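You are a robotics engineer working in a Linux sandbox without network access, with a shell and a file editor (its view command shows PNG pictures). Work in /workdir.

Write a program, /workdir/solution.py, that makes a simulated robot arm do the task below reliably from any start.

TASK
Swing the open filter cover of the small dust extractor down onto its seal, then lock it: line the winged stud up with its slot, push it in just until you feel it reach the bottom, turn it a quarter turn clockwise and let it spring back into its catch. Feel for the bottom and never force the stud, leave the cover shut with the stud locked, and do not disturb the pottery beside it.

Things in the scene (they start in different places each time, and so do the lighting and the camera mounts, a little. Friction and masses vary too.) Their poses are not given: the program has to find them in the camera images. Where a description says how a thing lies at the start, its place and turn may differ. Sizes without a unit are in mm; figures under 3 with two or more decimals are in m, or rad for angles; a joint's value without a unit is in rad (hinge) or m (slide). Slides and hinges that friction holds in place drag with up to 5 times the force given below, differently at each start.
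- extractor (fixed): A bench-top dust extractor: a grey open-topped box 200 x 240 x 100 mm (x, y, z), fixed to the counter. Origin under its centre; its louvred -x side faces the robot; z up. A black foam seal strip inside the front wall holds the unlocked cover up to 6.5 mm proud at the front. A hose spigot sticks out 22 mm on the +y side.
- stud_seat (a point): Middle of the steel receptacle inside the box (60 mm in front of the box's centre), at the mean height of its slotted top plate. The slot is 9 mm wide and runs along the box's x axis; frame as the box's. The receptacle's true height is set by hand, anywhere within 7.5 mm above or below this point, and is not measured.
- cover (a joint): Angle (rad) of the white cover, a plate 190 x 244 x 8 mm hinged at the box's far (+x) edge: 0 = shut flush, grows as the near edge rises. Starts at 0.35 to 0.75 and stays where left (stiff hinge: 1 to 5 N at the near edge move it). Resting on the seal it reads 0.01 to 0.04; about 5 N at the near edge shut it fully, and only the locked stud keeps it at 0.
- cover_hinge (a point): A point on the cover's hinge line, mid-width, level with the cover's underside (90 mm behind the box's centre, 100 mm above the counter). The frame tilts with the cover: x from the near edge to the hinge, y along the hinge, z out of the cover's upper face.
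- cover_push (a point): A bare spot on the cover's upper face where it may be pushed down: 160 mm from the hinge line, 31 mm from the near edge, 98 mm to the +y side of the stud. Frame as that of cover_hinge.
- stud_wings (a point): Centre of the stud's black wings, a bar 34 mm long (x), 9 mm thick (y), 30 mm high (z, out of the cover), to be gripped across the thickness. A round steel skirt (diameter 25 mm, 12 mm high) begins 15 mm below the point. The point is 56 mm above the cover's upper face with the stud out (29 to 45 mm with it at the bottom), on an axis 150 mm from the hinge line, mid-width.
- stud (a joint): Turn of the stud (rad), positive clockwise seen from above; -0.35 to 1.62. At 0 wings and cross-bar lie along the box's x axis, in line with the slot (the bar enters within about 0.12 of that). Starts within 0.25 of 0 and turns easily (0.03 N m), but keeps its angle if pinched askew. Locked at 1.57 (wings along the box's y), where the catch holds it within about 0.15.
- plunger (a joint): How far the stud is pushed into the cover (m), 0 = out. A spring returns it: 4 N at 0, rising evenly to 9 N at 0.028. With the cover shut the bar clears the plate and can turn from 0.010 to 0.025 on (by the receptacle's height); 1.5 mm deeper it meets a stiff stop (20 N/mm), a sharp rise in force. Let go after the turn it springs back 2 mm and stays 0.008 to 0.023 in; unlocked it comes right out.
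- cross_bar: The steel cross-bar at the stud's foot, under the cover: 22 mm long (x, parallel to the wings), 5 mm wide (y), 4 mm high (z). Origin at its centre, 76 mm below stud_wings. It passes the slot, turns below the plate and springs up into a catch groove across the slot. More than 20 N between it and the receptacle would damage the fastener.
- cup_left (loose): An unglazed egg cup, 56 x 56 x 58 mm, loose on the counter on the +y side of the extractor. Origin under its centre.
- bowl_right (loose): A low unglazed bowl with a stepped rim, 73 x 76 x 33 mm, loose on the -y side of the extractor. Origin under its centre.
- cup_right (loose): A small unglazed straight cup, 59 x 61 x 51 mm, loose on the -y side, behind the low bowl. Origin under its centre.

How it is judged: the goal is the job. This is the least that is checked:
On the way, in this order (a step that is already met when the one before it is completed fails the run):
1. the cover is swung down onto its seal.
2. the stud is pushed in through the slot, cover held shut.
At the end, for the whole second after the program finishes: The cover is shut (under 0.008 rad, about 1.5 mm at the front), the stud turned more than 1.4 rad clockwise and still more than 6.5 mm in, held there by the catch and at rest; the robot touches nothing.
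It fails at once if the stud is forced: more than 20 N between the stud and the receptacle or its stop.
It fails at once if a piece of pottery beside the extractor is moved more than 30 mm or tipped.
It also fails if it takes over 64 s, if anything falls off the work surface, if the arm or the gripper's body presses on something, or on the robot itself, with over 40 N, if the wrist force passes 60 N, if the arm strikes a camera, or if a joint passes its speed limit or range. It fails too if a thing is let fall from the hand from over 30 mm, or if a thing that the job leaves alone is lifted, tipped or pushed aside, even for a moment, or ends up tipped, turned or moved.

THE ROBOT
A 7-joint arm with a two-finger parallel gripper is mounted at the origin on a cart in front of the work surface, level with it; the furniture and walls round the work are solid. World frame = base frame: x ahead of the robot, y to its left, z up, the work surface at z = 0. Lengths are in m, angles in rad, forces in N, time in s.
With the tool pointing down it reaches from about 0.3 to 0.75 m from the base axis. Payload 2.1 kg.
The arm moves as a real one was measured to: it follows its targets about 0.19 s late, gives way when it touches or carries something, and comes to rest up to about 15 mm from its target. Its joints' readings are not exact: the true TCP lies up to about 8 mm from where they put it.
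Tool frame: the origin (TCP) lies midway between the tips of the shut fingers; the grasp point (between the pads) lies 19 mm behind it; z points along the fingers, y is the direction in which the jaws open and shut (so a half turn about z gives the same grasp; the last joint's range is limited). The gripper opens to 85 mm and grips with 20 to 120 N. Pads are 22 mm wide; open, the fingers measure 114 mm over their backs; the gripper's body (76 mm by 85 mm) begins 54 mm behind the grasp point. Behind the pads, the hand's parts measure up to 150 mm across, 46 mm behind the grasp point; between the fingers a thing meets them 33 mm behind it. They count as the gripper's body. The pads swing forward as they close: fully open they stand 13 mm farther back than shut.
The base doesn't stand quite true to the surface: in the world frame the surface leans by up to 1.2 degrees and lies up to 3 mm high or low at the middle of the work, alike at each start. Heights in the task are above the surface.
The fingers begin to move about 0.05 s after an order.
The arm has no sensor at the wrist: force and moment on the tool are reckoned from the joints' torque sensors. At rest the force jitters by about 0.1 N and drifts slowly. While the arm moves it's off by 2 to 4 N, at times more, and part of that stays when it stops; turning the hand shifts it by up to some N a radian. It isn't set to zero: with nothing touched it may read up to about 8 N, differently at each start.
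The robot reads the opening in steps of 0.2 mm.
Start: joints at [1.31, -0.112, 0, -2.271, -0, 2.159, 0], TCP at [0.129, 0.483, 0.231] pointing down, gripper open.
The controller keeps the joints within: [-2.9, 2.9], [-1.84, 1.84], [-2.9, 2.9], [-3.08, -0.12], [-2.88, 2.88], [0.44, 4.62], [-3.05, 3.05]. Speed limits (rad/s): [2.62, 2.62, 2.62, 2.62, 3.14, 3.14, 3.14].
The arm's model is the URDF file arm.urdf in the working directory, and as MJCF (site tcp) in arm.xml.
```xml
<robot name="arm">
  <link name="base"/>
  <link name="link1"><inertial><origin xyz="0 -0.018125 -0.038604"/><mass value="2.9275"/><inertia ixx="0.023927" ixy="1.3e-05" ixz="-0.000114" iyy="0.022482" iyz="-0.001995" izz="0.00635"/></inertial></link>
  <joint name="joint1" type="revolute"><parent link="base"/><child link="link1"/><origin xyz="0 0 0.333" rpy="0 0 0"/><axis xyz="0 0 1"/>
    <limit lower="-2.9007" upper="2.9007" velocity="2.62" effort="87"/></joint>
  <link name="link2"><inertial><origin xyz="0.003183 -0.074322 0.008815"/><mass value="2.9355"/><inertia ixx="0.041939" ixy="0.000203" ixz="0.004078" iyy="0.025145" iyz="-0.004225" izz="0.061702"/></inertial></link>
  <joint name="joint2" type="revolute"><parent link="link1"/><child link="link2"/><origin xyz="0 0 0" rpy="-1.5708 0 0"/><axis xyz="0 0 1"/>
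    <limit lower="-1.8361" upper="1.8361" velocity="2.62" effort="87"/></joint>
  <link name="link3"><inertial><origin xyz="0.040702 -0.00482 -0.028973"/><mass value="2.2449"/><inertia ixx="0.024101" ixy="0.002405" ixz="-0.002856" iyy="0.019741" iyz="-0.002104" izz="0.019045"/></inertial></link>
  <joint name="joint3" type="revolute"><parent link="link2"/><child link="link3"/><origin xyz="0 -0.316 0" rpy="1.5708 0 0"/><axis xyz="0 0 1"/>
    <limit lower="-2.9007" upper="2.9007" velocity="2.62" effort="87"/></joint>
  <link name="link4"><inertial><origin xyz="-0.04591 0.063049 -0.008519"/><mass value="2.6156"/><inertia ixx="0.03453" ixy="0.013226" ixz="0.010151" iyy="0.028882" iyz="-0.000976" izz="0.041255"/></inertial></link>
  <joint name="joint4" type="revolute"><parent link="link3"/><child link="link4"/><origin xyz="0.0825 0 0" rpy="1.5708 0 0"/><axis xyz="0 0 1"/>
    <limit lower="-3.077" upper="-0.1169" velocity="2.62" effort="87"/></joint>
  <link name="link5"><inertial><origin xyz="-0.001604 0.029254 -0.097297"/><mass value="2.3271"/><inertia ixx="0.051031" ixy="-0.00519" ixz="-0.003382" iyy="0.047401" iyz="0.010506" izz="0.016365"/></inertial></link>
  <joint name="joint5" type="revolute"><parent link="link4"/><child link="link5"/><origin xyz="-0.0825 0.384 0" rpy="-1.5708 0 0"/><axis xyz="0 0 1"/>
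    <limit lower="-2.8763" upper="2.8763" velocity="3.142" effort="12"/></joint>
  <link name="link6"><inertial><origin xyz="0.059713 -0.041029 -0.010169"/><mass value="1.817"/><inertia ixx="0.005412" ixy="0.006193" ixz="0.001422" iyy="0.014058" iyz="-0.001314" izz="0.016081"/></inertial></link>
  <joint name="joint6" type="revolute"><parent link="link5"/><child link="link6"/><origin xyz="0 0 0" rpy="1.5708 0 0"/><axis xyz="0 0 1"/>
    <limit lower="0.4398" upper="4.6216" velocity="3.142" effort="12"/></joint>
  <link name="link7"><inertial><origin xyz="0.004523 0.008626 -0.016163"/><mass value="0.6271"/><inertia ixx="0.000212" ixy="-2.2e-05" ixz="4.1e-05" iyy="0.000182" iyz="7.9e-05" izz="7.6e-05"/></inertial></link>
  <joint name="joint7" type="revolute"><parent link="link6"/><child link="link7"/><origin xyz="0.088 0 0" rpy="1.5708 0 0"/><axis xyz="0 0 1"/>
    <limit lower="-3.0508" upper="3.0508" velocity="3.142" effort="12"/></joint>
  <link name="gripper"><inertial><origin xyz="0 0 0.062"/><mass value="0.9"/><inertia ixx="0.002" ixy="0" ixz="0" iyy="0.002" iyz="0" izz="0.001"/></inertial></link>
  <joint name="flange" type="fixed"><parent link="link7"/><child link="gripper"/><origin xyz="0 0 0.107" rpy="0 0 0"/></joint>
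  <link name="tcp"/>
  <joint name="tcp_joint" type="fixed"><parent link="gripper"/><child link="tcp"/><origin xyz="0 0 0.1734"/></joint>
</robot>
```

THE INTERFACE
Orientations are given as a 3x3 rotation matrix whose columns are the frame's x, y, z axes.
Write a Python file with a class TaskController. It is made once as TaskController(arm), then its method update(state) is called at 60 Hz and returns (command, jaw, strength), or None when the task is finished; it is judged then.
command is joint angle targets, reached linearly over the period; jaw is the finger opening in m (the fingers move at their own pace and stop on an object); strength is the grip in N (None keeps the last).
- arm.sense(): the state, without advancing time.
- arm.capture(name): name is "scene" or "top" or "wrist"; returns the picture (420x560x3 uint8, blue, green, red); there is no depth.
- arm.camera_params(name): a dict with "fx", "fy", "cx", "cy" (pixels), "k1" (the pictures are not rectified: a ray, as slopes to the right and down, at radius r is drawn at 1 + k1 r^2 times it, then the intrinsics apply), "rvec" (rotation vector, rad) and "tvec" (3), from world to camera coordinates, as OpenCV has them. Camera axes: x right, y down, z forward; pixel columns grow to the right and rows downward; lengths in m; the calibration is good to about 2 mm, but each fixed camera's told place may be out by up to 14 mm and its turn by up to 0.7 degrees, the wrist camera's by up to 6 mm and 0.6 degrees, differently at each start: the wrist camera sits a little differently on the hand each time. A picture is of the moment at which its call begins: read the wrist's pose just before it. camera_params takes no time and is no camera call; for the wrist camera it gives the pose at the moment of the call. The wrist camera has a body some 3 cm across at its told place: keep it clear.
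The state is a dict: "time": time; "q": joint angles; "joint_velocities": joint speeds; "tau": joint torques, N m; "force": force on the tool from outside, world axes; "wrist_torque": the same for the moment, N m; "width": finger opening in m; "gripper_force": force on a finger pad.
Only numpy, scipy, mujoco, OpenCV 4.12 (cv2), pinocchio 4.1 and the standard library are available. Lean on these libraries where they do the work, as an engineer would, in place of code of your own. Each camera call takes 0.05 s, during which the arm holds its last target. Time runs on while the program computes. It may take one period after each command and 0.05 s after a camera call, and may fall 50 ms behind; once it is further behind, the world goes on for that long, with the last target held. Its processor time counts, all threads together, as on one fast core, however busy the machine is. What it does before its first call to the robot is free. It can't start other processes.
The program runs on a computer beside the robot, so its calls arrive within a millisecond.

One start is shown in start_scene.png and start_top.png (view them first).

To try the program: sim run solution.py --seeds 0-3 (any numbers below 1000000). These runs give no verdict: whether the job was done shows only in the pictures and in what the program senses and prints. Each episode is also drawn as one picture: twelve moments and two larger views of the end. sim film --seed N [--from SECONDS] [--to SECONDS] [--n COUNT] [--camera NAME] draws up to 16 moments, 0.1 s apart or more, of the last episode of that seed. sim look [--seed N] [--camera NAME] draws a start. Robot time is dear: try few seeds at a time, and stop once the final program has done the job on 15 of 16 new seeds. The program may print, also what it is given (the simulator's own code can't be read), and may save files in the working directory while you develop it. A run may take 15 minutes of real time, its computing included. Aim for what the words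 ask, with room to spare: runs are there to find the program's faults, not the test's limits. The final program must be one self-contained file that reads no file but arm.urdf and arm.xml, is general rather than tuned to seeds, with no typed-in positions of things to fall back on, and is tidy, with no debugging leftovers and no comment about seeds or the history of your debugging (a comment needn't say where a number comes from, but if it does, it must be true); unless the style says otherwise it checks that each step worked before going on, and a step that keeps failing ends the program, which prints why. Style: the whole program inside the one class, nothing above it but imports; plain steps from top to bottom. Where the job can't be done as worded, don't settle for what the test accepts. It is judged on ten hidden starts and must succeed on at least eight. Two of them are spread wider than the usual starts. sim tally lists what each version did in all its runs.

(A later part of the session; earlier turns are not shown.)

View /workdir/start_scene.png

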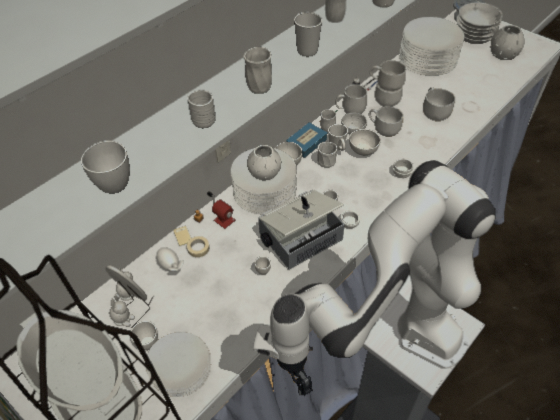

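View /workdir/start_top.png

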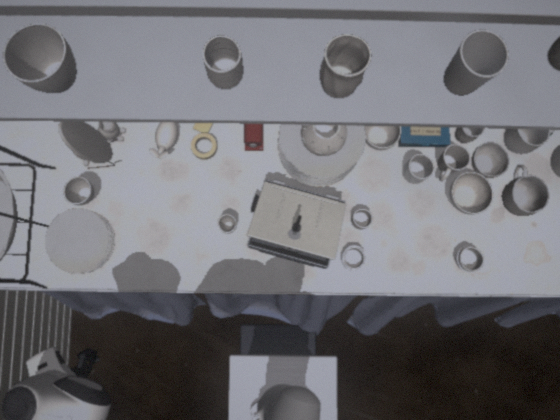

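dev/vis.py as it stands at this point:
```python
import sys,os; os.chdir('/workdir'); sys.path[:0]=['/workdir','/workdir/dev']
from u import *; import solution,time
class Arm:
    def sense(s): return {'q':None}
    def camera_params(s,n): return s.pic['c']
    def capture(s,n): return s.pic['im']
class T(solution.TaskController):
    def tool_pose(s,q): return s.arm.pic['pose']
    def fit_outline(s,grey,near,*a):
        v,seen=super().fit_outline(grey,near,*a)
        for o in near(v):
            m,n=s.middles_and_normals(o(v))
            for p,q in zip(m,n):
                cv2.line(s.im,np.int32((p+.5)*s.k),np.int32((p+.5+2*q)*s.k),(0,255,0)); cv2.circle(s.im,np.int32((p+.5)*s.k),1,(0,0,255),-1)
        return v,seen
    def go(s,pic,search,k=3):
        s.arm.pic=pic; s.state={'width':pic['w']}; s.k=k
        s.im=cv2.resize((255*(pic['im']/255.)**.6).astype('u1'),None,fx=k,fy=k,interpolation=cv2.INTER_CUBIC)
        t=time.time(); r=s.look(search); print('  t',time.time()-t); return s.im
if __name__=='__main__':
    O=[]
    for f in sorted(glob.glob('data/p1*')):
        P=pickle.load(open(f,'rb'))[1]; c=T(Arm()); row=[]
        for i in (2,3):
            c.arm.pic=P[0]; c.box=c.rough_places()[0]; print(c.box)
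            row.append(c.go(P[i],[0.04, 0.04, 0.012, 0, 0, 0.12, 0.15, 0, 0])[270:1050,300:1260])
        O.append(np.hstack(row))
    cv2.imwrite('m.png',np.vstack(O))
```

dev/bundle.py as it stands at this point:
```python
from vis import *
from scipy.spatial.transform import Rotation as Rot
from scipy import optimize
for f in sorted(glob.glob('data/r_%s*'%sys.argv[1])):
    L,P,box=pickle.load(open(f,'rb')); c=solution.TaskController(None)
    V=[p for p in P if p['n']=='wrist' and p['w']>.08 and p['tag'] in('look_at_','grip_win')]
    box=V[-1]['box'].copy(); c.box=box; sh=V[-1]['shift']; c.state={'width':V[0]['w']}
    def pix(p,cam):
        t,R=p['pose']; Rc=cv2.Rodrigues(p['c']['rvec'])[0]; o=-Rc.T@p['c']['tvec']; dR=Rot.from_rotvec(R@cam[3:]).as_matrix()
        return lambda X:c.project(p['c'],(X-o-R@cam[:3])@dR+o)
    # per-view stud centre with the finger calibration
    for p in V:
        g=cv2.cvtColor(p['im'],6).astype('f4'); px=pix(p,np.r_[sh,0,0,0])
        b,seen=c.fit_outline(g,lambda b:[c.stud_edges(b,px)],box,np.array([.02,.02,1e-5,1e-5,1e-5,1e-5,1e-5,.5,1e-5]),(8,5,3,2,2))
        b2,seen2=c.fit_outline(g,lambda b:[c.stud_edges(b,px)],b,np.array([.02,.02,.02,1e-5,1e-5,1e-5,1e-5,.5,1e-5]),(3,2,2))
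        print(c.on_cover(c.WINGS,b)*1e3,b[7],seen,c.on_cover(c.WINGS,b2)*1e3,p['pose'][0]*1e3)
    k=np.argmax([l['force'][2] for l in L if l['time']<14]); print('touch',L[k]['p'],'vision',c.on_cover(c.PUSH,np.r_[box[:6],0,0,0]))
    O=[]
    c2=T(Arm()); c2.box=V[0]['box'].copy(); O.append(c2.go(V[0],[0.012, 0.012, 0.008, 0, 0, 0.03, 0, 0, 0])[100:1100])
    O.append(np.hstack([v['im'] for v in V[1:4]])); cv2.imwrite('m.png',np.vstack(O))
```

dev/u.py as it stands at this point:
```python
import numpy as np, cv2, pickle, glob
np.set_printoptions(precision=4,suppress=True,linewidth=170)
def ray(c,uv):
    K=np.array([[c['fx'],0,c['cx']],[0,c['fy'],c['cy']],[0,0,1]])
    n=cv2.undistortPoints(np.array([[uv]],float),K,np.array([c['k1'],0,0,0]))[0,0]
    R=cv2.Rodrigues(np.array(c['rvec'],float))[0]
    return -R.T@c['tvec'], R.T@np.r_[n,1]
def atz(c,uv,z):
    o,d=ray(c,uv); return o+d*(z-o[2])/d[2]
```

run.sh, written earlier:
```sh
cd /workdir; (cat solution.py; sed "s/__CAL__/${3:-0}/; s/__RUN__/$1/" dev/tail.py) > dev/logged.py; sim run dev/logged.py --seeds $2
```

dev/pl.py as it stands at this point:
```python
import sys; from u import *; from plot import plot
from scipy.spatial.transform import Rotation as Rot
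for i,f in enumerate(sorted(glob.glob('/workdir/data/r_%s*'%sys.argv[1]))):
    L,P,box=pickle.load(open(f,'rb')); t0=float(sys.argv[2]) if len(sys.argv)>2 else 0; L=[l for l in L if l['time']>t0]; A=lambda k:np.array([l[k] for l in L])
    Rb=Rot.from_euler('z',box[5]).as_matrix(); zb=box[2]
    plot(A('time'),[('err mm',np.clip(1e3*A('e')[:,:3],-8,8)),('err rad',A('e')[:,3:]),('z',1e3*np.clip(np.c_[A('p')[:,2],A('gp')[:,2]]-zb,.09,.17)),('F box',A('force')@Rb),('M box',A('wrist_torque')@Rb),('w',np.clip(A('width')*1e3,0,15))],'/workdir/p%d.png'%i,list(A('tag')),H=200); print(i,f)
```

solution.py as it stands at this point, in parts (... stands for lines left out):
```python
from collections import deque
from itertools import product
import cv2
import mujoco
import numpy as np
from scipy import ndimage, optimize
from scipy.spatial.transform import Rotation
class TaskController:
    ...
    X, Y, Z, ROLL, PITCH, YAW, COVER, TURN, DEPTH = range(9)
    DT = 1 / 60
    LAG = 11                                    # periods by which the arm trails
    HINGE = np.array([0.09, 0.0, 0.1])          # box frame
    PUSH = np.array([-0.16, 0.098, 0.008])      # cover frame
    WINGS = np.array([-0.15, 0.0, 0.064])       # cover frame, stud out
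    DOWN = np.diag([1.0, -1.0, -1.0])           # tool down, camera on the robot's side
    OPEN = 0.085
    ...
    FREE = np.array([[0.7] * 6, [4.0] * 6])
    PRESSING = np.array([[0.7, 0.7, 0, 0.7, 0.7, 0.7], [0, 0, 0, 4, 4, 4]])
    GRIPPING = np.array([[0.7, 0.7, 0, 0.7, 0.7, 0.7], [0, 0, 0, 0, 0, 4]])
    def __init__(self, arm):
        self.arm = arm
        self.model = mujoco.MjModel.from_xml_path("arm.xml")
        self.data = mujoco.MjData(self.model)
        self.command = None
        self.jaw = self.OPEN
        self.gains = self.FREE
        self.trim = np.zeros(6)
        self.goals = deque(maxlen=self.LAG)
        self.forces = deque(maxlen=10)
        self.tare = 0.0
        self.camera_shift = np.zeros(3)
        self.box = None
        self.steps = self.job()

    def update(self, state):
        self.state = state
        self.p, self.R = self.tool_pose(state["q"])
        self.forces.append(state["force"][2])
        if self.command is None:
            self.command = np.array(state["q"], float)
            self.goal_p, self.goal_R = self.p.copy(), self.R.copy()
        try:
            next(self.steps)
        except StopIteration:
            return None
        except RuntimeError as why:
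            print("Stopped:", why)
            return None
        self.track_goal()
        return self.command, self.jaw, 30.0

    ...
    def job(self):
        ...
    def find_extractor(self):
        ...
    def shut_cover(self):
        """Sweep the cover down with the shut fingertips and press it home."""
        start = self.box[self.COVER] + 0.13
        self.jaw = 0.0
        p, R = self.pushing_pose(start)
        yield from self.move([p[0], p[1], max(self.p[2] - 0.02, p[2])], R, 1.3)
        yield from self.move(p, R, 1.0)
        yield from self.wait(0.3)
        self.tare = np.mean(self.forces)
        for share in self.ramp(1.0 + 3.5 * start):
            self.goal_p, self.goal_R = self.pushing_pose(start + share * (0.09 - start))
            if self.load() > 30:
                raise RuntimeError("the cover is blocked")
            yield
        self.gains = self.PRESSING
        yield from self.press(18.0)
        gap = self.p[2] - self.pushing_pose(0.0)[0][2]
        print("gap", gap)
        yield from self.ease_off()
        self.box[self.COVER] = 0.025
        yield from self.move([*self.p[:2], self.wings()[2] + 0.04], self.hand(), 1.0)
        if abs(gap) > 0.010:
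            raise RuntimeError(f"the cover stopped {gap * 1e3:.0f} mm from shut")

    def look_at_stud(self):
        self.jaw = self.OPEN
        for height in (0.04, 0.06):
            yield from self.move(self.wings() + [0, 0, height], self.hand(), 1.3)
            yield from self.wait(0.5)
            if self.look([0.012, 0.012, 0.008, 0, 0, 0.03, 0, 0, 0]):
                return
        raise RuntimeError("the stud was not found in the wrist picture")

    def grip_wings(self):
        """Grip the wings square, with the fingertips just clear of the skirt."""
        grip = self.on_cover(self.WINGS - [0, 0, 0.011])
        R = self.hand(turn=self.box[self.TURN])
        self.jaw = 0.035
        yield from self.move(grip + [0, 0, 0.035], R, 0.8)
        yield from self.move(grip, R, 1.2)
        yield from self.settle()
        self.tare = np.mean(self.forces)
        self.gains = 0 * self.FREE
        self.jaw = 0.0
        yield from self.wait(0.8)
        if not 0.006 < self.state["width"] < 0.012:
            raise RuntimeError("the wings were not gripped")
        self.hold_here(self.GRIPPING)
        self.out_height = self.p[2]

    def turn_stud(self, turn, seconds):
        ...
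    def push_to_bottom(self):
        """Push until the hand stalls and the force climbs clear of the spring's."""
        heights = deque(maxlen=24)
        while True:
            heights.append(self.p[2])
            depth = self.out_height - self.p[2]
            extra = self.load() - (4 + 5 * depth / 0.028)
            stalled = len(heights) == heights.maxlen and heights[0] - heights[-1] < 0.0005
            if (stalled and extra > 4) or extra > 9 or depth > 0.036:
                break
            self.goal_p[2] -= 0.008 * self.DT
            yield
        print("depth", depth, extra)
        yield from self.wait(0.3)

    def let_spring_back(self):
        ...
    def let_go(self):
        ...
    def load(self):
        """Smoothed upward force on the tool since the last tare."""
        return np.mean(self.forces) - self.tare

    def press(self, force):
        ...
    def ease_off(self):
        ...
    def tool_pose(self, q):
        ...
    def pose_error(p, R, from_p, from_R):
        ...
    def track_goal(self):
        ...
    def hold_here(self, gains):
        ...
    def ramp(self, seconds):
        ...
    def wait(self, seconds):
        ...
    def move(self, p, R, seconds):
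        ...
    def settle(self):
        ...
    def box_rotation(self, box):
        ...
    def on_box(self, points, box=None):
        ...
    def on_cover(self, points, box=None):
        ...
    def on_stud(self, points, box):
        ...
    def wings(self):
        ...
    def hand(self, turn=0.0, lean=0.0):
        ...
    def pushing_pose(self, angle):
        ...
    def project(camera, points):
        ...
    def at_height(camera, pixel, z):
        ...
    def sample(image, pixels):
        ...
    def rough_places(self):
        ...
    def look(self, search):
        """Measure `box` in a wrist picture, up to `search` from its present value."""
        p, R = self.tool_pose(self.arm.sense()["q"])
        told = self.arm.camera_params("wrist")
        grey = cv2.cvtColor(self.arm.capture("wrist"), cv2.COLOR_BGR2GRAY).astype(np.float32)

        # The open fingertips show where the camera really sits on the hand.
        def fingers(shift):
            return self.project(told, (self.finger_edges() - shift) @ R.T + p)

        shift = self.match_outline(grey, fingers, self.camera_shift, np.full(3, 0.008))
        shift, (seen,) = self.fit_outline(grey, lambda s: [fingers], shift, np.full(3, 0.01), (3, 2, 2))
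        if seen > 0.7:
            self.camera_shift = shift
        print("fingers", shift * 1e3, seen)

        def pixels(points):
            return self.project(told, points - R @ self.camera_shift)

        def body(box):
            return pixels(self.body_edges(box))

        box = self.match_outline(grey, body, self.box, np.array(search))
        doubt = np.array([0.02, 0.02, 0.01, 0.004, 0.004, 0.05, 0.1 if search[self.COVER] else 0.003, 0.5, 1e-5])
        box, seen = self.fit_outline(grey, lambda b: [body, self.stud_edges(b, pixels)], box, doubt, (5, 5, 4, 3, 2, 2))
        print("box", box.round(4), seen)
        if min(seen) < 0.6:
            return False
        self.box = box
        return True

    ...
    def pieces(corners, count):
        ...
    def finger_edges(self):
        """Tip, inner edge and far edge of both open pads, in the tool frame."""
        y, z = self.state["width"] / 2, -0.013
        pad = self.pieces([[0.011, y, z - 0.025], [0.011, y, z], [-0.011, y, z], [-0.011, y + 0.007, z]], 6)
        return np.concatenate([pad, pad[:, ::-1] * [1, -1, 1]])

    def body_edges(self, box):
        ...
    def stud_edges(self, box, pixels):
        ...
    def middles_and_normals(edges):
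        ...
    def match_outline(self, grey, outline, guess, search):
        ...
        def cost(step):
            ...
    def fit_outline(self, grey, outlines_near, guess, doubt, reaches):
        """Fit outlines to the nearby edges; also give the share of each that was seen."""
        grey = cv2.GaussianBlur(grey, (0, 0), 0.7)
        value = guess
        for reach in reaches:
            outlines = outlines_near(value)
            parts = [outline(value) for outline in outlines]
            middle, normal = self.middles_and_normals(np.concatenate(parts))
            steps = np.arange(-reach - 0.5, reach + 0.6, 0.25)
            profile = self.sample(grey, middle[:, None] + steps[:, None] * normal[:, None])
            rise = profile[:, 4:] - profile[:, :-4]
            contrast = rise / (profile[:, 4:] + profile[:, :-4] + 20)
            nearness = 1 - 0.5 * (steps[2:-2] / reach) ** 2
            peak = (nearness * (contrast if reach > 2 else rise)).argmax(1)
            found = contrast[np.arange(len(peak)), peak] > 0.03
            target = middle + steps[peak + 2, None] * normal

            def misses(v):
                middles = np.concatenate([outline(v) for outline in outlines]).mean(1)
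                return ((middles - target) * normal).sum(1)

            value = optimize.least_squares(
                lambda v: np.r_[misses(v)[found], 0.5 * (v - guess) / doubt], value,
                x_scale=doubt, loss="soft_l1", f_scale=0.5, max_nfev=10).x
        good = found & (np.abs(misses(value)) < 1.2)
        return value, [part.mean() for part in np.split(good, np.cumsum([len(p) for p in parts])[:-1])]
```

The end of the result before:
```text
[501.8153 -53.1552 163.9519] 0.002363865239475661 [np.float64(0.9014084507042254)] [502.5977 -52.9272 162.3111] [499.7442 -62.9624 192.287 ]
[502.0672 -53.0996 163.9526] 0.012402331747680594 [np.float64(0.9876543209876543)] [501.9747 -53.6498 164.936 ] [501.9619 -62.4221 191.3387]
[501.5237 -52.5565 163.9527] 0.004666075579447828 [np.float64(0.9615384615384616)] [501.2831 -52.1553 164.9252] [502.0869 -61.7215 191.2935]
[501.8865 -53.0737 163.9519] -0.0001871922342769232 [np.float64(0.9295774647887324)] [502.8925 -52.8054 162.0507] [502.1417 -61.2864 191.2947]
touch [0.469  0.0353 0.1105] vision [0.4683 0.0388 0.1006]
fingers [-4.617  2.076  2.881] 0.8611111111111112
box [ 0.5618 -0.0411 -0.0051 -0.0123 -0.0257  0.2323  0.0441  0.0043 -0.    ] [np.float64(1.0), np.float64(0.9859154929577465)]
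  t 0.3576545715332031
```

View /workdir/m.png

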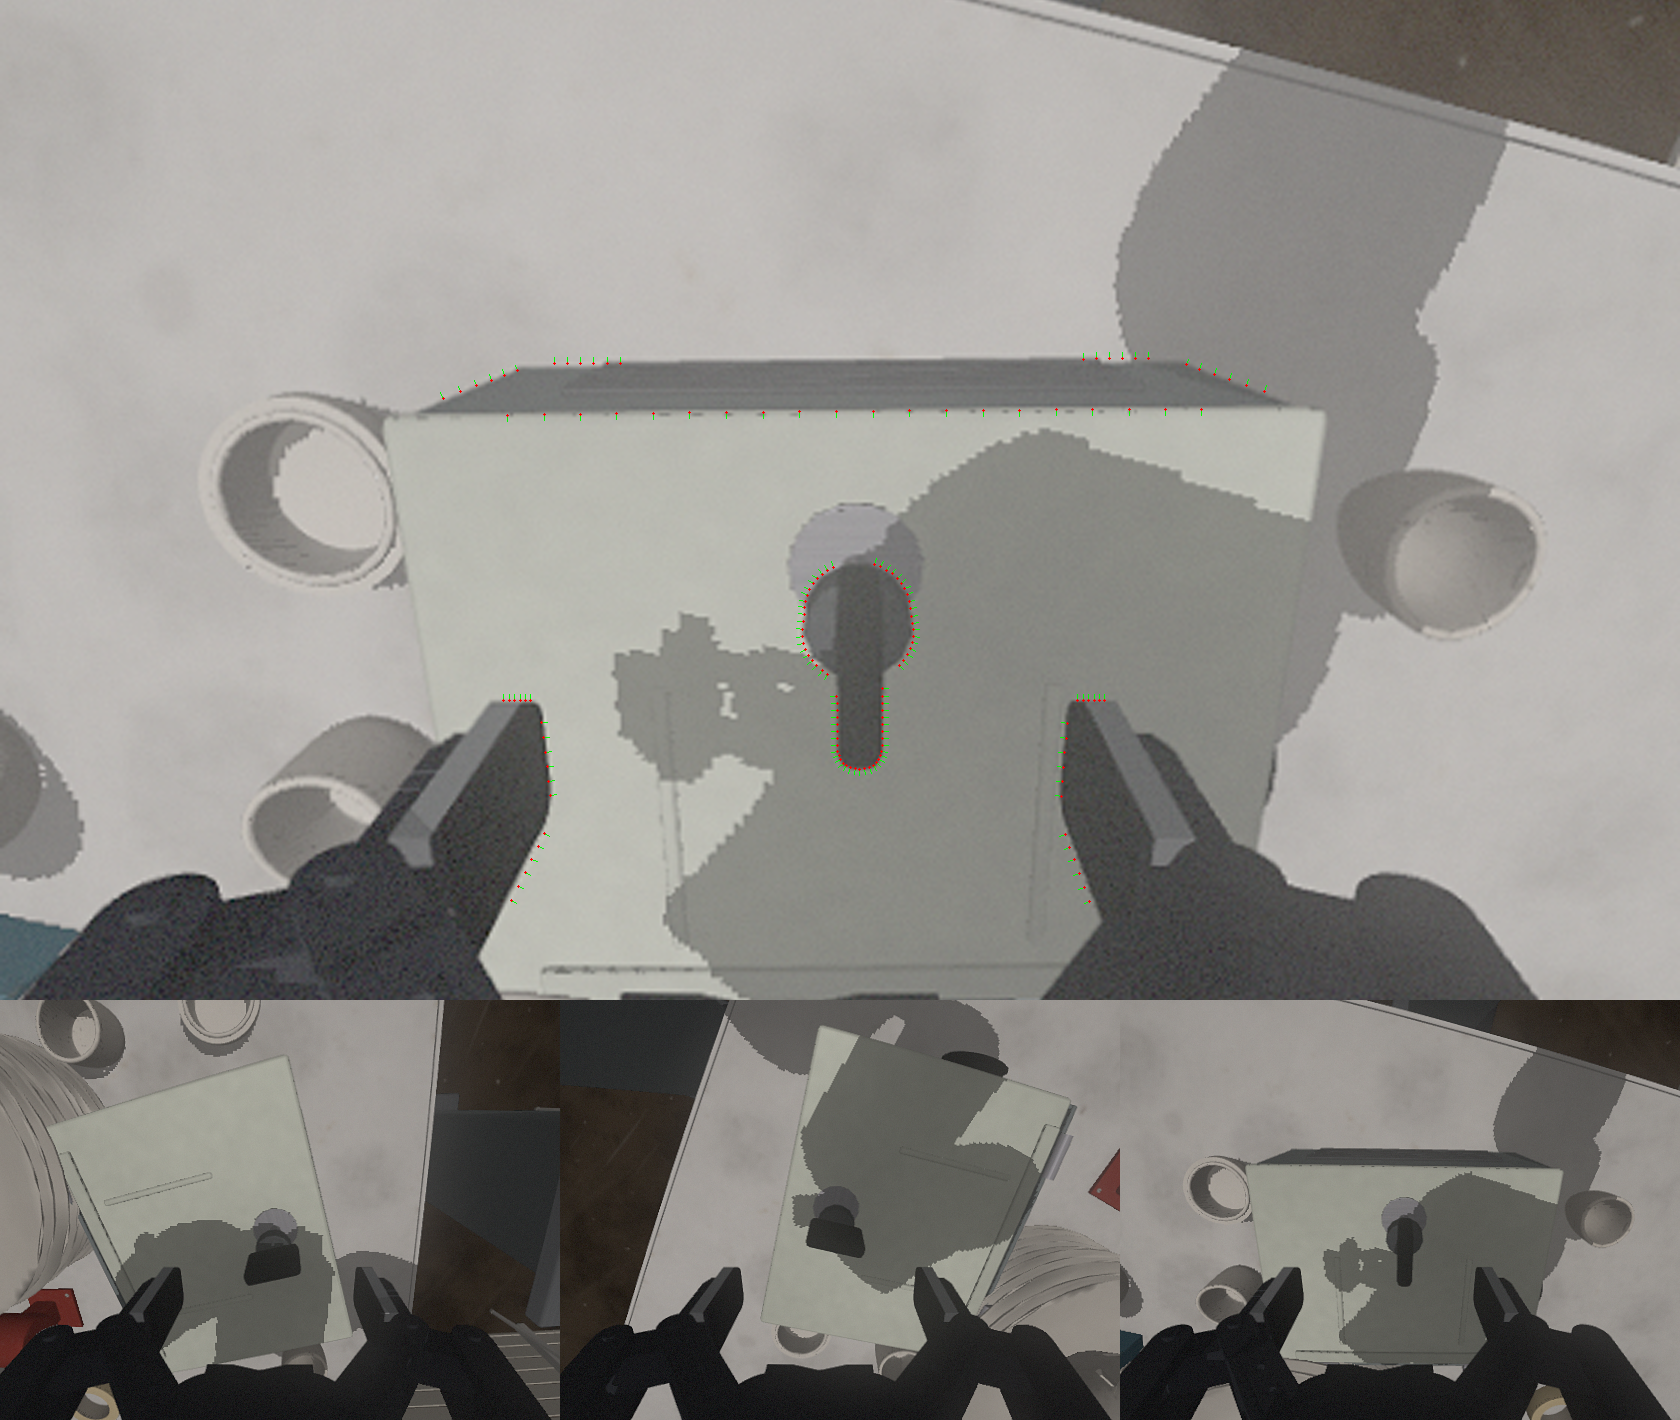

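```bash
cd /workdir; for s in $(seq 10 39); do f=$(sim look --seed $s --camera wrist | cut -d' ' -f2); mv $f data/wr_$s.png; done
cat > dev/fing.py <<'E'
from vis import *
d=pickle.load(open(sorted(glob.glob('data/p0*'))[0],'rb')); c=solution.TaskController(None); c.state=d['st']; p,R=c.tool_pose(d['st']['q']); told=d['wrist'][1]
S=[]
for f in sorted(glob.glob('data/wr_*')):
    g=cv2.imread(f,0).astype('f4')
    fingers=lambda s:c.project(told,(c.finger_edges()-s)@R.T+p)
    s=c.match_outline(g,fingers,np.zeros(3),np.full(3,.011)); s,(seen,)=c.fit_outline(g,lambda s:[fingers],s,np.full(3,.01),(3,2,2))
    print(f,s*1e3,seen); 
    if seen>.65: S.append(s*1e3)
S=np.array(S); print(len(S),S.mean(0),S.std(0),S.min(0),S.max(0))
E
cd dev; python3 fing.py
```

```text
data/wr_10.png [-5.367  -3.0998 -0.3416] 0.9444444444444444
data/wr_11.png [-6.7558  2.399   0.5488] 0.75
data/wr_12.png [0.529  0.2429 5.8649] 0.8611111111111112
data/wr_13.png [-2.052   3.7266  4.8435] 0.8055555555555556
data/wr_14.png [-4.193   2.0717  3.4943] 0.8055555555555556
data/wr_15.png [-0.5498 -4.7027  6.1513] 0.7777777777777778
data/wr_16.png [-4.8901 -0.2927  5.6763] 0.7222222222222222
data/wr_17.png [ 1.8081 -0.3185  5.9063] 0.7777777777777778
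data/wr_18.png [-4.8941  1.5158  6.5111] 0.8333333333333334
data/wr_19.png [-3.3077 -2.3943  2.4291] 0.8055555555555556
data/wr_20.png [-1.3461  0.9809  4.8692] 0.9722222222222222
data/wr_21.png [0.0889 0.9219 3.5474] 0.75
data/wr_22.png [-3.8301  1.5735  0.5075] 0.9444444444444444
data/wr_23.png [-3.0459  1.2704  7.0173] 0.8333333333333334
data/wr_24.png [ 3.0168 -3.8244 -0.0231] 0.8055555555555556
data/wr_25.png [-4.3314 -2.9727  3.3877] 0.9722222222222222
data/wr_26.png [-6.1952 -0.5471  4.3404] 0.8333333333333334
data/wr_27.png [-1.2698  4.257  -0.0221] 0.9166666666666666
data/wr_28.png [ 0.9078 -1.9601 -0.1851] 0.8611111111111112
data/wr_29.png [-4.9127  1.2854  5.2656] 0.6944444444444444
data/wr_30.png [-5.058   0.8422  0.0037] 0.8888888888888888
data/wr_31.png [1.3797 5.0062 2.7308] 0.5833333333333334
data/wr_32.png [-0.644  -0.0877  4.8844] 0.8611111111111112
data/wr_33.png [3.4672 0.7668 1.374 ] 0.75
data/wr_34.png [-5.4452 -1.6826  3.0986] 0.7222222222222222
data/wr_35.png [-5.4703  1.8386 -1.4368] 0.8333333333333334
data/wr_36.png [-0.8325  2.9135 -0.7543] 0.8333333333333334
data/wr_37.png [-3.3885 -0.7497 -1.6828] 0.8611111111111112
data/wr_38.png [-4.3864  1.8003  4.473 ] 0.8333333333333334
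data/wr_39.png [0.465  3.305  2.4485] 0.8888888888888888
29 [-2.4787  0.3131  2.8344] [2.8072 2.2369 2.6355] [-6.7558 -4.7027 -1.6828] [3.4672 4.257  7.0173]
```

```bash
cd /workdir; python3 - <<'E'
s=open('solution.py').read()
s=s.replace("""        print("gap", gap)
        yield from self.ease_off()
        self.box[self.COVER] = 0.025
""","""        print("gap", gap)
        self.shut_height = self.p[2]
        yield from self.ease_off()
        self.hold_here(self.FREE)
        self.box[self.COVER] = 0.02
""").replace("abs(gap) > 0.010","abs(gap) > 0.015")
s=s.replace("""0.03, 0, 0, 0]):
                return
""","""0.03, 0, 0, 0]):
                print("dz", self.shut_height - self.pushing_pose(0.0)[0][2])
                self.box[self.Z] += self.shut_height - self.pushing_pose(0.0)[0][2]
                return
""")
s=s.replace("""            value = optimize.least_squares(
                lambda v: np.r_[misses(v)[found], 0.5 * (v - guess) / doubt], value,
                x_scale=doubt, loss="soft_l1", f_scale=0.5, max_nfev=10).x
""","""            def residuals(v):
                miss = misses(v)[found] / 0.5
                return np.r_[miss / (1 + miss ** 2) ** 0.25, (v - guess) / doubt]

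            value = optimize.least_squares(residuals, value, x_scale=doubt, max_nfev=10).x
""").replace("0.004, 0.004, 0.05,","0.006, 0.006, 0.05,")
s=s.replace("[[0.011, y, z - 0.025], [0.011, y, z],","[[0.01, y, z - 0.025], [0.01, y, z],")
open('solution.py','w').write(s)
E
python3 dev/bundle.py a;  bash dev/run.sh b 13-14; python3 dev/pl.py b 12
```

View /workdir/p0.png

View /workdir/p1.png

```text
[501.8642 -53.1422 163.952 ] 0.003654743967793644 [np.float64(0.9014084507042254)] [502.5957 -52.9352 162.4504] [499.7442 -62.9624 192.287 ]
[502.0612 -53.1077 163.9525] 0.011172276886007564 [np.float64(0.9876543209876543)] [501.959  -53.6499 164.9346] [501.9619 -62.4221 191.3387]
[501.5237 -52.5416 163.9525] 0.004642004540688228 [np.float64(0.9615384615384616)] [501.2713 -52.1789 164.8853] [502.0869 -61.7215 191.2935]
[501.9654 -53.0534 163.952 ] 0.0006240477666423836 [np.float64(0.9295774647887324)] [502.9149 -52.8013 162.1571] [502.1417 -61.2864 191.2947]
touch [0.469  0.0353 0.1105] vision [0.4683 0.0388 0.1006]
fingers [-4.788   2.0527  2.5584] 1.0
box [ 0.5613 -0.0411 -0.0022 -0.0114 -0.0195  0.2312  0.0277  0.0003 -0.    ] [np.float64(0.9545454545454546), np.float64(0.9571428571428572)]
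  t 0.4261820316314697
seed 13: ran (35.04 s, 1.02 s of it while the program computed)
  peaks (forces smoothed over 0.04 s; joint_speed as a share of its limit): {'wrist_N': 21.44, 'joint_speed': 0.31}
  printed:
    rough [0.7, 0.06, 0.05]
    fingers [-2.36281183  3.72115803  4.02397774] 1.0
    box [ 0.4612  0.1357  0.0037  0.004  -0.0167 -0.1228  0.3763  0.2171 -0.    ] [np.float64(1.0), np.float64(1.0)]
    gap 0.0016349821976374829
    fingers [-2.42959186  3.72496359  3.96177391] 1.0
    box [ 0.4582  0.1387  0.0034  0.0063 -0.0245 -0.1169  0.0241  0.2064 -0.    ] [np.float64(0.9090909090909091), np.float64(1.0)]
    dz 0.0022771343547993844
    depth 0.01982470677621606 4.02230155197401
    kept 0.01602045256978324
    data/r_b_+0.148_0.466.pkl
seed 14: ran (35.55 s, 1.4 s of it while the program computed)
  peaks (forces smoothed over 0.04 s; joint_speed as a share of its limit): {'wrist_N': 22.19, 'joint_speed': 0.31}
  printed:
    rough [1.42, 0.5, 0.28]
    fingers [-4.85389414  2.0467933   2.5646744 ] 1.0
    box [ 0.5624 -0.0455 -0.0021 -0.0096 -0.0129  0.2238  0.6181  0.0427 -0.    ] [np.float64(0.85), np.float64(1.0)]
    gap 0.006496712002699578
    fingers [-4.81622559  2.06191948  2.51847723] 1.0
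    box [ 0.5614 -0.0418 -0.0015 -0.0127 -0.0194  0.2315  0.0227 -0.0105 -0.    ] [np.float64(1.0), np.float64(0.9848484848484849)]
    dz 0.006603689794234535
    depth 0.015682675799262386 4.050674272941429
    kept 0.011626234563213489
    data/r_b_-0.020_0.557.pkl
seed 13 drawn, picture: /workdir/pics/film_7_13.png
seed 14 drawn, picture: /workdir/pics/film_7_14.png
2 run
0 /workdir/data/r_b_+0.148_0.466.pkl
1 /workdir/data/r_b_-0.020_0.557.pkl
```

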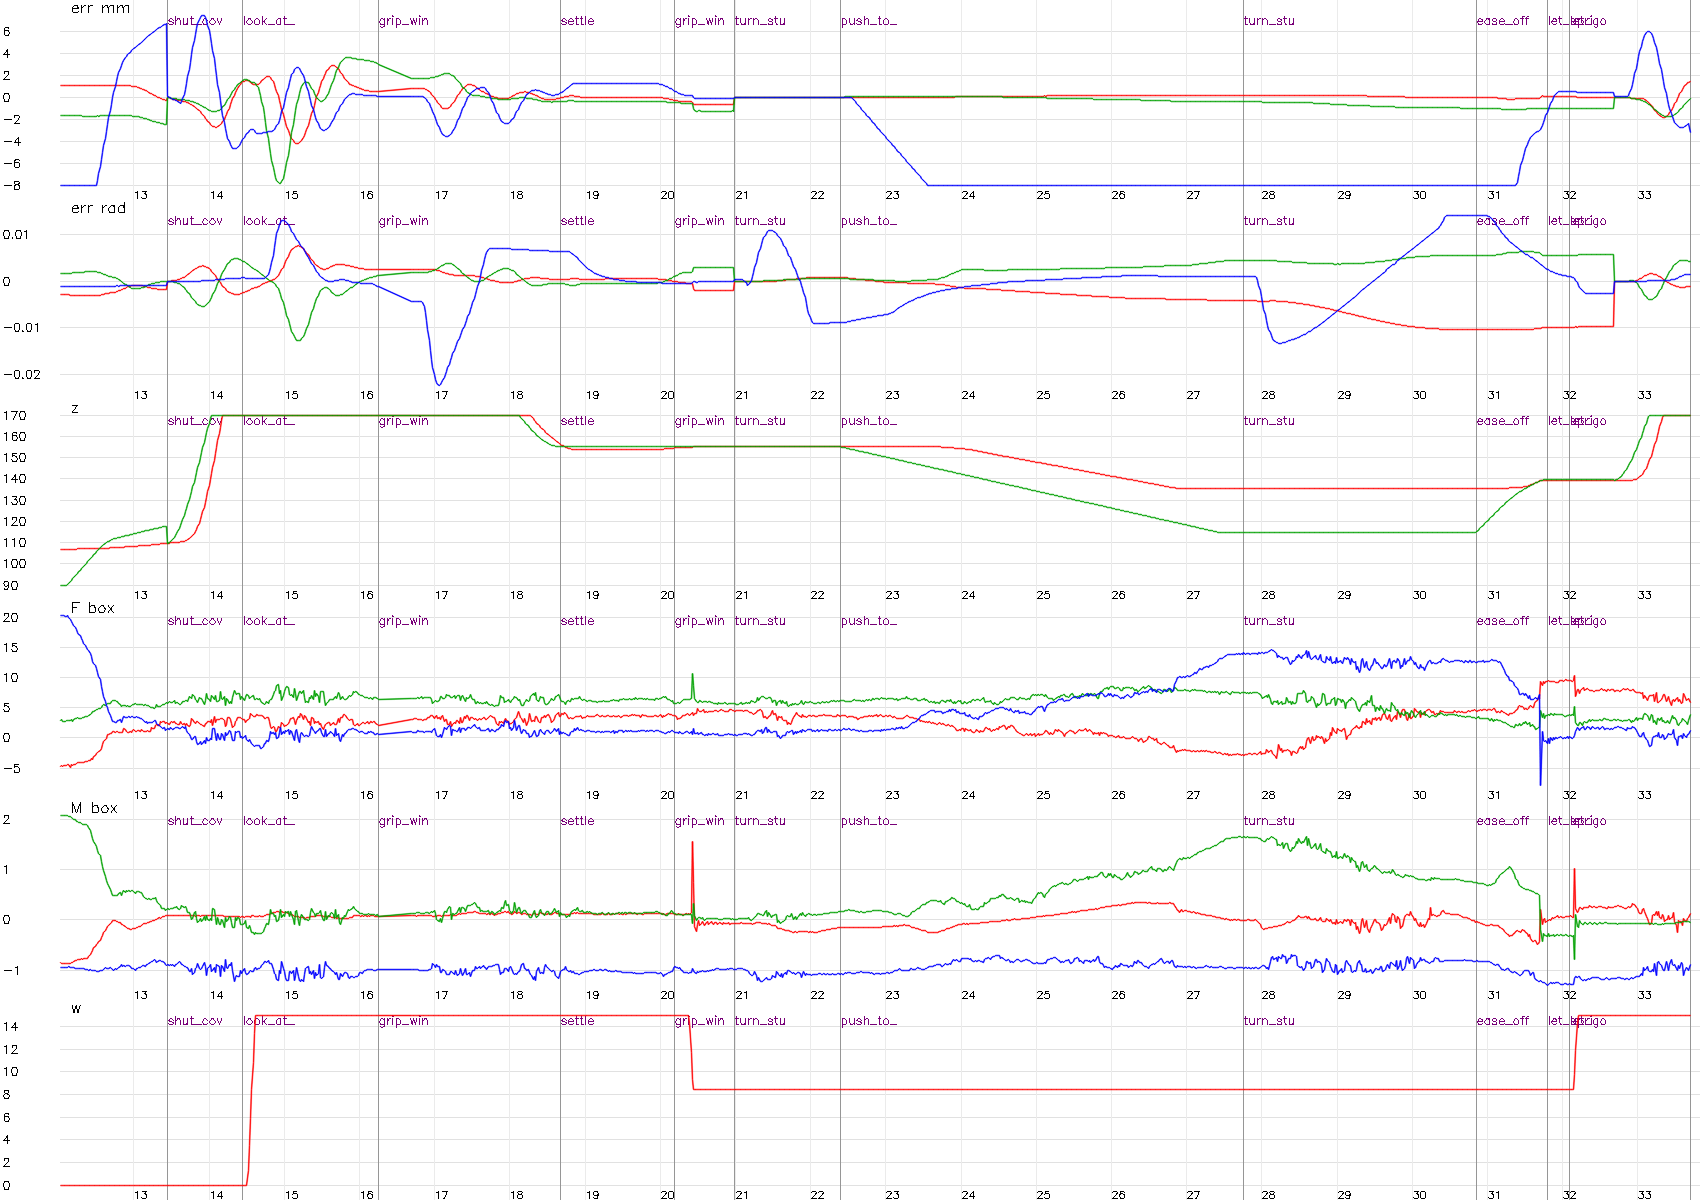

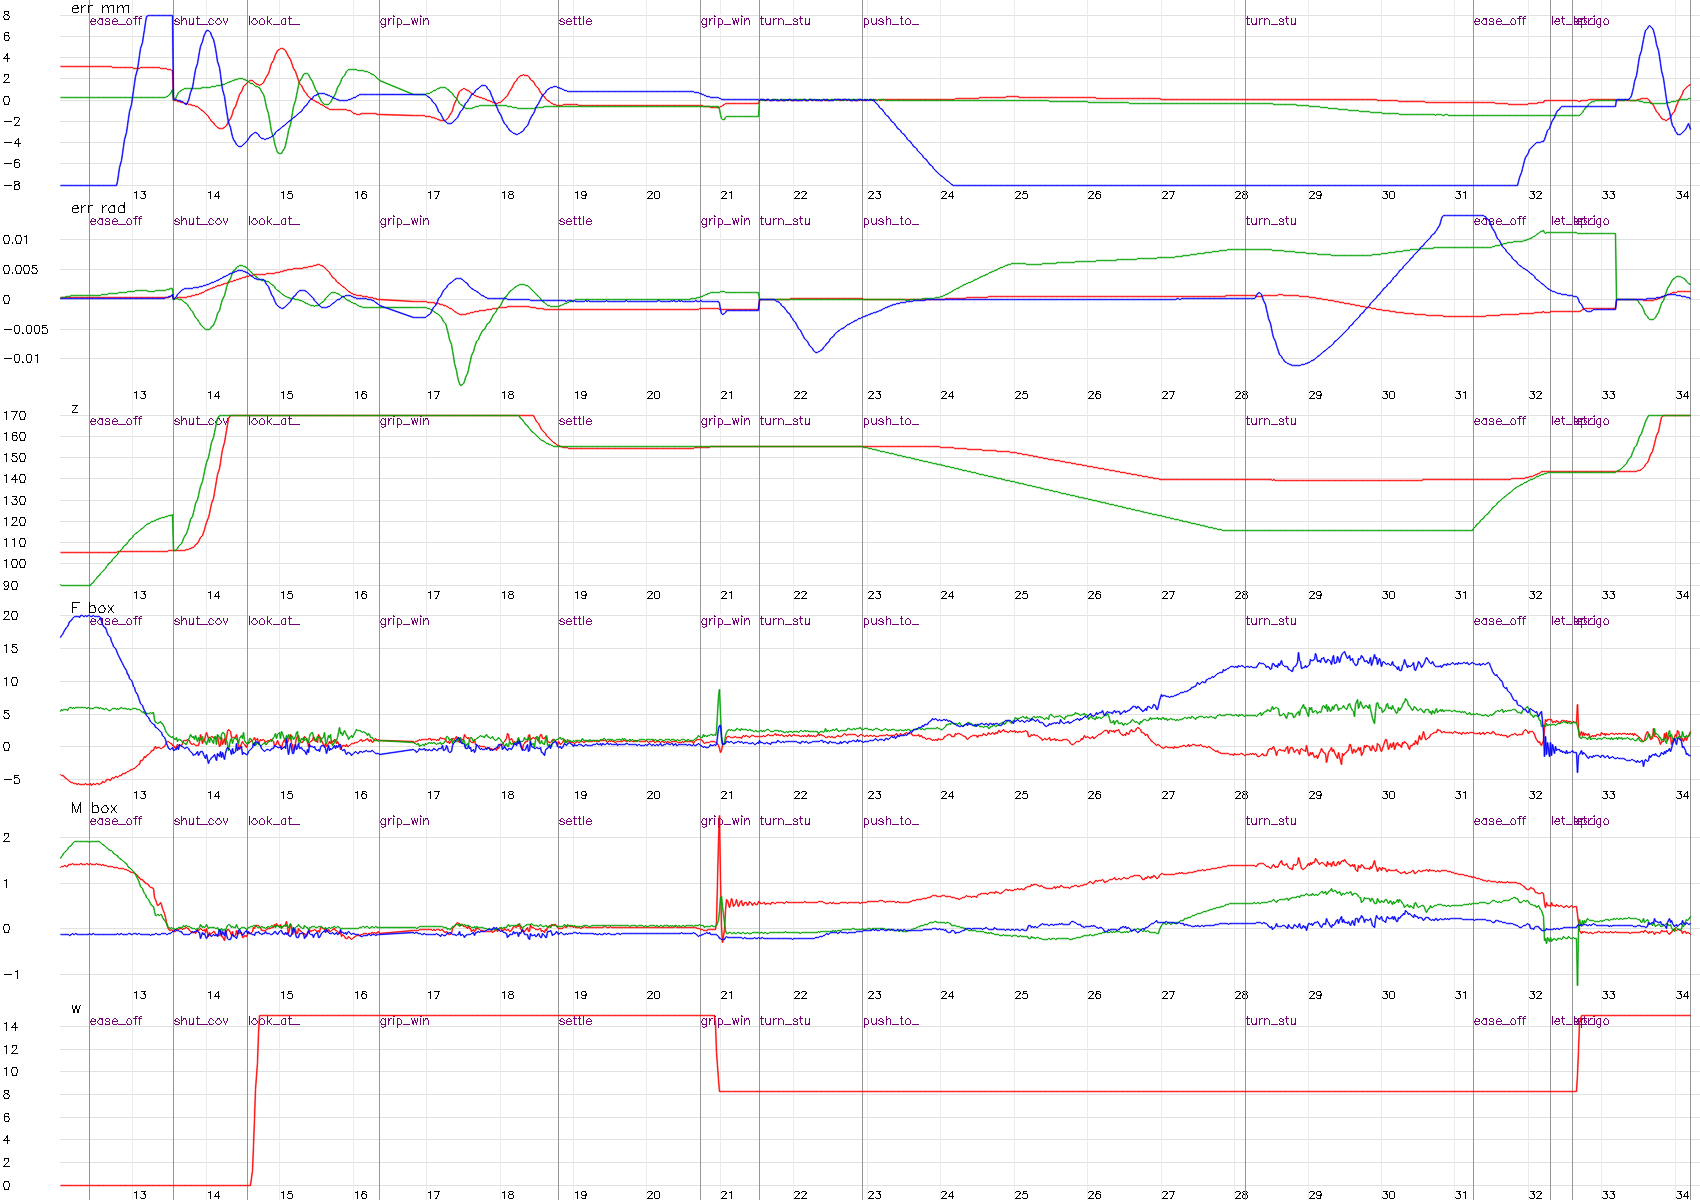

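```bash
cd /workdir; python3 - <<'E'
s=open('solution.py').read()
s=s.replace('self.forces.append(state["force"][2])','self.forces.append(state["force"])').replace("self.tare = 0.0","self.tare = np.zeros(3)").replace("self.tare = np.mean(self.forces)","self.tare = np.mean(self.forces, 0)")
s=s.replace("return np.mean(self.forces) - self.tare","return np.mean(self.forces, 0)[2] - self.tare[2]")
s=s.replace("""            self.goal_p[2] -= 0.008 * self.DT
""","""            sideways = np.mean(self.forces, 0) - self.tare - 3 * self.box_rotation(self.box)[:, 0]
            self.goal_p[:2] += 0.0008 * sideways[:2] * self.DT
            self.goal_p[2] -= 0.008 * self.DT
""")
s=s.replace("""        yield from self.ease_off()
        yield from self.wait(0.3)
        print("kept",""","""        spring = 4 + 5 * (self.out_height - self.p[2]) / 0.028
        bottom = self.p[2]
        while self.load() > 2.5 and self.p[2] < bottom + 0.008:
            self.goal_p[2] += np.clip(0.004 * (self.load() - spring), 0.005, 0.02) * self.DT
            yield
        yield from self.wait(0.3)
        print("kept", self.p[2] - bottom,""")
open('solution.py','w').write(s)
t=open('dev/tail.py').read()
t+='''
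    def push_to_bottom(s):
        if s.CAL!=2: yield from super().push_to_bottom(); return
        for i,_ in enumerate(super().push_to_bottom()):
            if i%40==0: s.arm.capture('wrist')
            yield
        s.arm.capture('wrist')
    def let_go(s):
        yield from super().let_go()
        if s.CAL!=2: return
        def peek():
            s.jaw=s.OPEN
            yield from s.move(s.wings()+[0,0,.04],s.hand(),1.5); yield from s.wait(.7); s.arm.capture('wrist')
        yield from peek()
        s.jaw=0; p,R=s.pushing_pose(0.0)
        yield from s.move([*p[:2],s.p[2]],R,1.2); yield from s.move(p+[0,0,.009],R,1.2); yield from s.wait(.5)
        s.tare=np.mean(s.forces,0); s.gains=s.PRESSING
        while s.load()<16: s.goal_p[2]-=.007/60; yield
        s.arm.capture('wrist')
        yield from s.ease_off(); s.hold_here(s.FREE); yield from s.move([*s.p[:2],s.wings()[2]+.04],R,1)
        yield from peek()
'''
t=t.replace("if s.CAL:","if s.CAL==1:")
open('dev/tail.py','w').write(t)
E
bash dev/run.sh c 13-15 2; cat > dev/fz.py <<'E'
import sys; from u import *
O=[]
for f in sorted(glob.glob('/workdir/data/r_%s*'%sys.argv[1])):
    L,P,box=pickle.load(open(f,'rb')); im=np.full((420,1700,3),255,'u1')
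    z0=min(l['p'][2] for l in L if l['time']<15)
    for k in range(-2,56,1): cv2.line(im,(60+k*30,0),(60+k*30,420),(225,)*3); cv2.putText(im,str(k),(60+k*30,415),0,.35,(0,0,0))
    for k in range(0,22,5): cv2.line(im,(0,360-k*17),(1700,360-k*17),(200,)*3)
    for a,b in zip(L,L[1:]):
        pt=lambda l:(int(60+(l['p'][2]-z0)*3e4),int(360-17*(l['force'][2]-np.ravel(l['tare'])[-1])))
        col=(255,0,0) if a['time']<15 else (0,0,255) if a['width']<.002 else (0,150,0)
        cv2.line(im,pt(a),pt(b),col)
    cv2.putText(im,f,(600,20),0,.5,(0,0,0)); O.append(im)
cv2.imwrite('/workdir/m.png',np.vstack(O))
E
python3 dev/fz.py c; python3 dev/pl.py c 18
```

View /workdir/m.png

```text
seed 13: ran (52.74 s, 1.11 s of it while the program computed)
  peaks (forces smoothed over 0.04 s; joint_speed as a share of its limit): {'wrist_N': 21.44, 'joint_speed': 0.51}
  printed:
    rough [0.7, 0.06, 0.05]
    fingers [-2.36281183  3.72115803  4.02397774] 1.0
    box [ 0.4612  0.1357  0.0037  0.004  -0.0167 -0.1228  0.3763  0.2171 -0.    ] [np.float64(1.0), np.float64(1.0)]
    gap 0.0016349821976374829
    fingers [-2.42959186  3.72496359  3.96177391] 1.0
    box [ 0.4582  0.1387  0.0034  0.0063 -0.0245 -0.1169  0.0241  0.2064 -0.    ] [np.float64(0.9090909090909091), np.float64(1.0)]
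    dz 0.0022771343547993844
    depth 0.01990851618749631 4.076520263725367
    kept 0.0036000309713262735 0.016250915038159952
    data/r_c_+0.148_0.466.pkl
seed 14: ran (52.89 s, 1.46 s of it while the program computed)
  peaks (forces smoothed over 0.04 s; joint_speed as a share of its limit): {'wrist_N': 22.19, 'joint_speed': 0.51}
  printed:
    rough [1.42, 0.5, 0.28]
    fingers [-4.85389414  2.0467933   2.5646744 ] 1.0
    box [ 0.5624 -0.0455 -0.0021 -0.0096 -0.0129  0.2238  0.6181  0.0427 -0.    ] [np.float64(0.85), np.float64(1.0)]
    gap 0.006496712002699578
    fingers [-4.81622559  2.06191948  2.51847723] 1.0
    box [ 0.5614 -0.0418 -0.0015 -0.0127 -0.0194  0.2315  0.0227 -0.0105 -0.    ] [np.float64(1.0), np.float64(0.9848484848484849)]
    dz 0.006603689794234535
    depth 0.01574635391077009 4.065902036976954
    kept 0.004043570056024515 0.011741672939757614
    data/r_c_-0.020_0.557.pkl
seed 15: ran (53.78 s, 1.38 s of it while the program computed)
  peaks (forces smoothed over 0.04 s; joint_speed as a share of its limit): {'wrist_N': 20.94, 'joint_speed': 0.52}
  printed:
    rough [0.93, 0.52, 0.43]
    fingers [-1.09502272 -4.84093216  5.44028043] 1.0
    box [ 0.5226  0.1646  0.002   0.0012 -0.0238 -0.1025  0.5843 -0.1992 -0.    ] [np.float64(0.9375), np.float64(1.0)]
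    gap 0.005259067227709774
    fingers [-1.20814711 -4.83355718  5.20703532] 1.0
    box [ 0.5171  0.1675  0.0008 -0.0028 -0.0343 -0.0942  0.0234 -0.1752 -0.    ] [np.float64(1.0), np.float64(1.0)]
    dz 0.007616154078569332
    depth 0.016372347259319575 4.023893970930123
    kept 0.004189079858973266 0.012537016661116979
    data/r_c_+0.178_0.509.pkl
seed 13 drawn, picture: /workdir/pics/film_10_13.png
seed 14 drawn, picture: /workdir/pics/film_10_14.png
seed 15 drawn, picture: /workdir/pics/film_10_15.png
3 run
0 /workdir/data/r_c_+0.148_0.466.pkl
1 /workdir/data/r_c_+0.178_0.509.pkl
2 /workdir/data/r_c_-0.020_0.557.pkl
```

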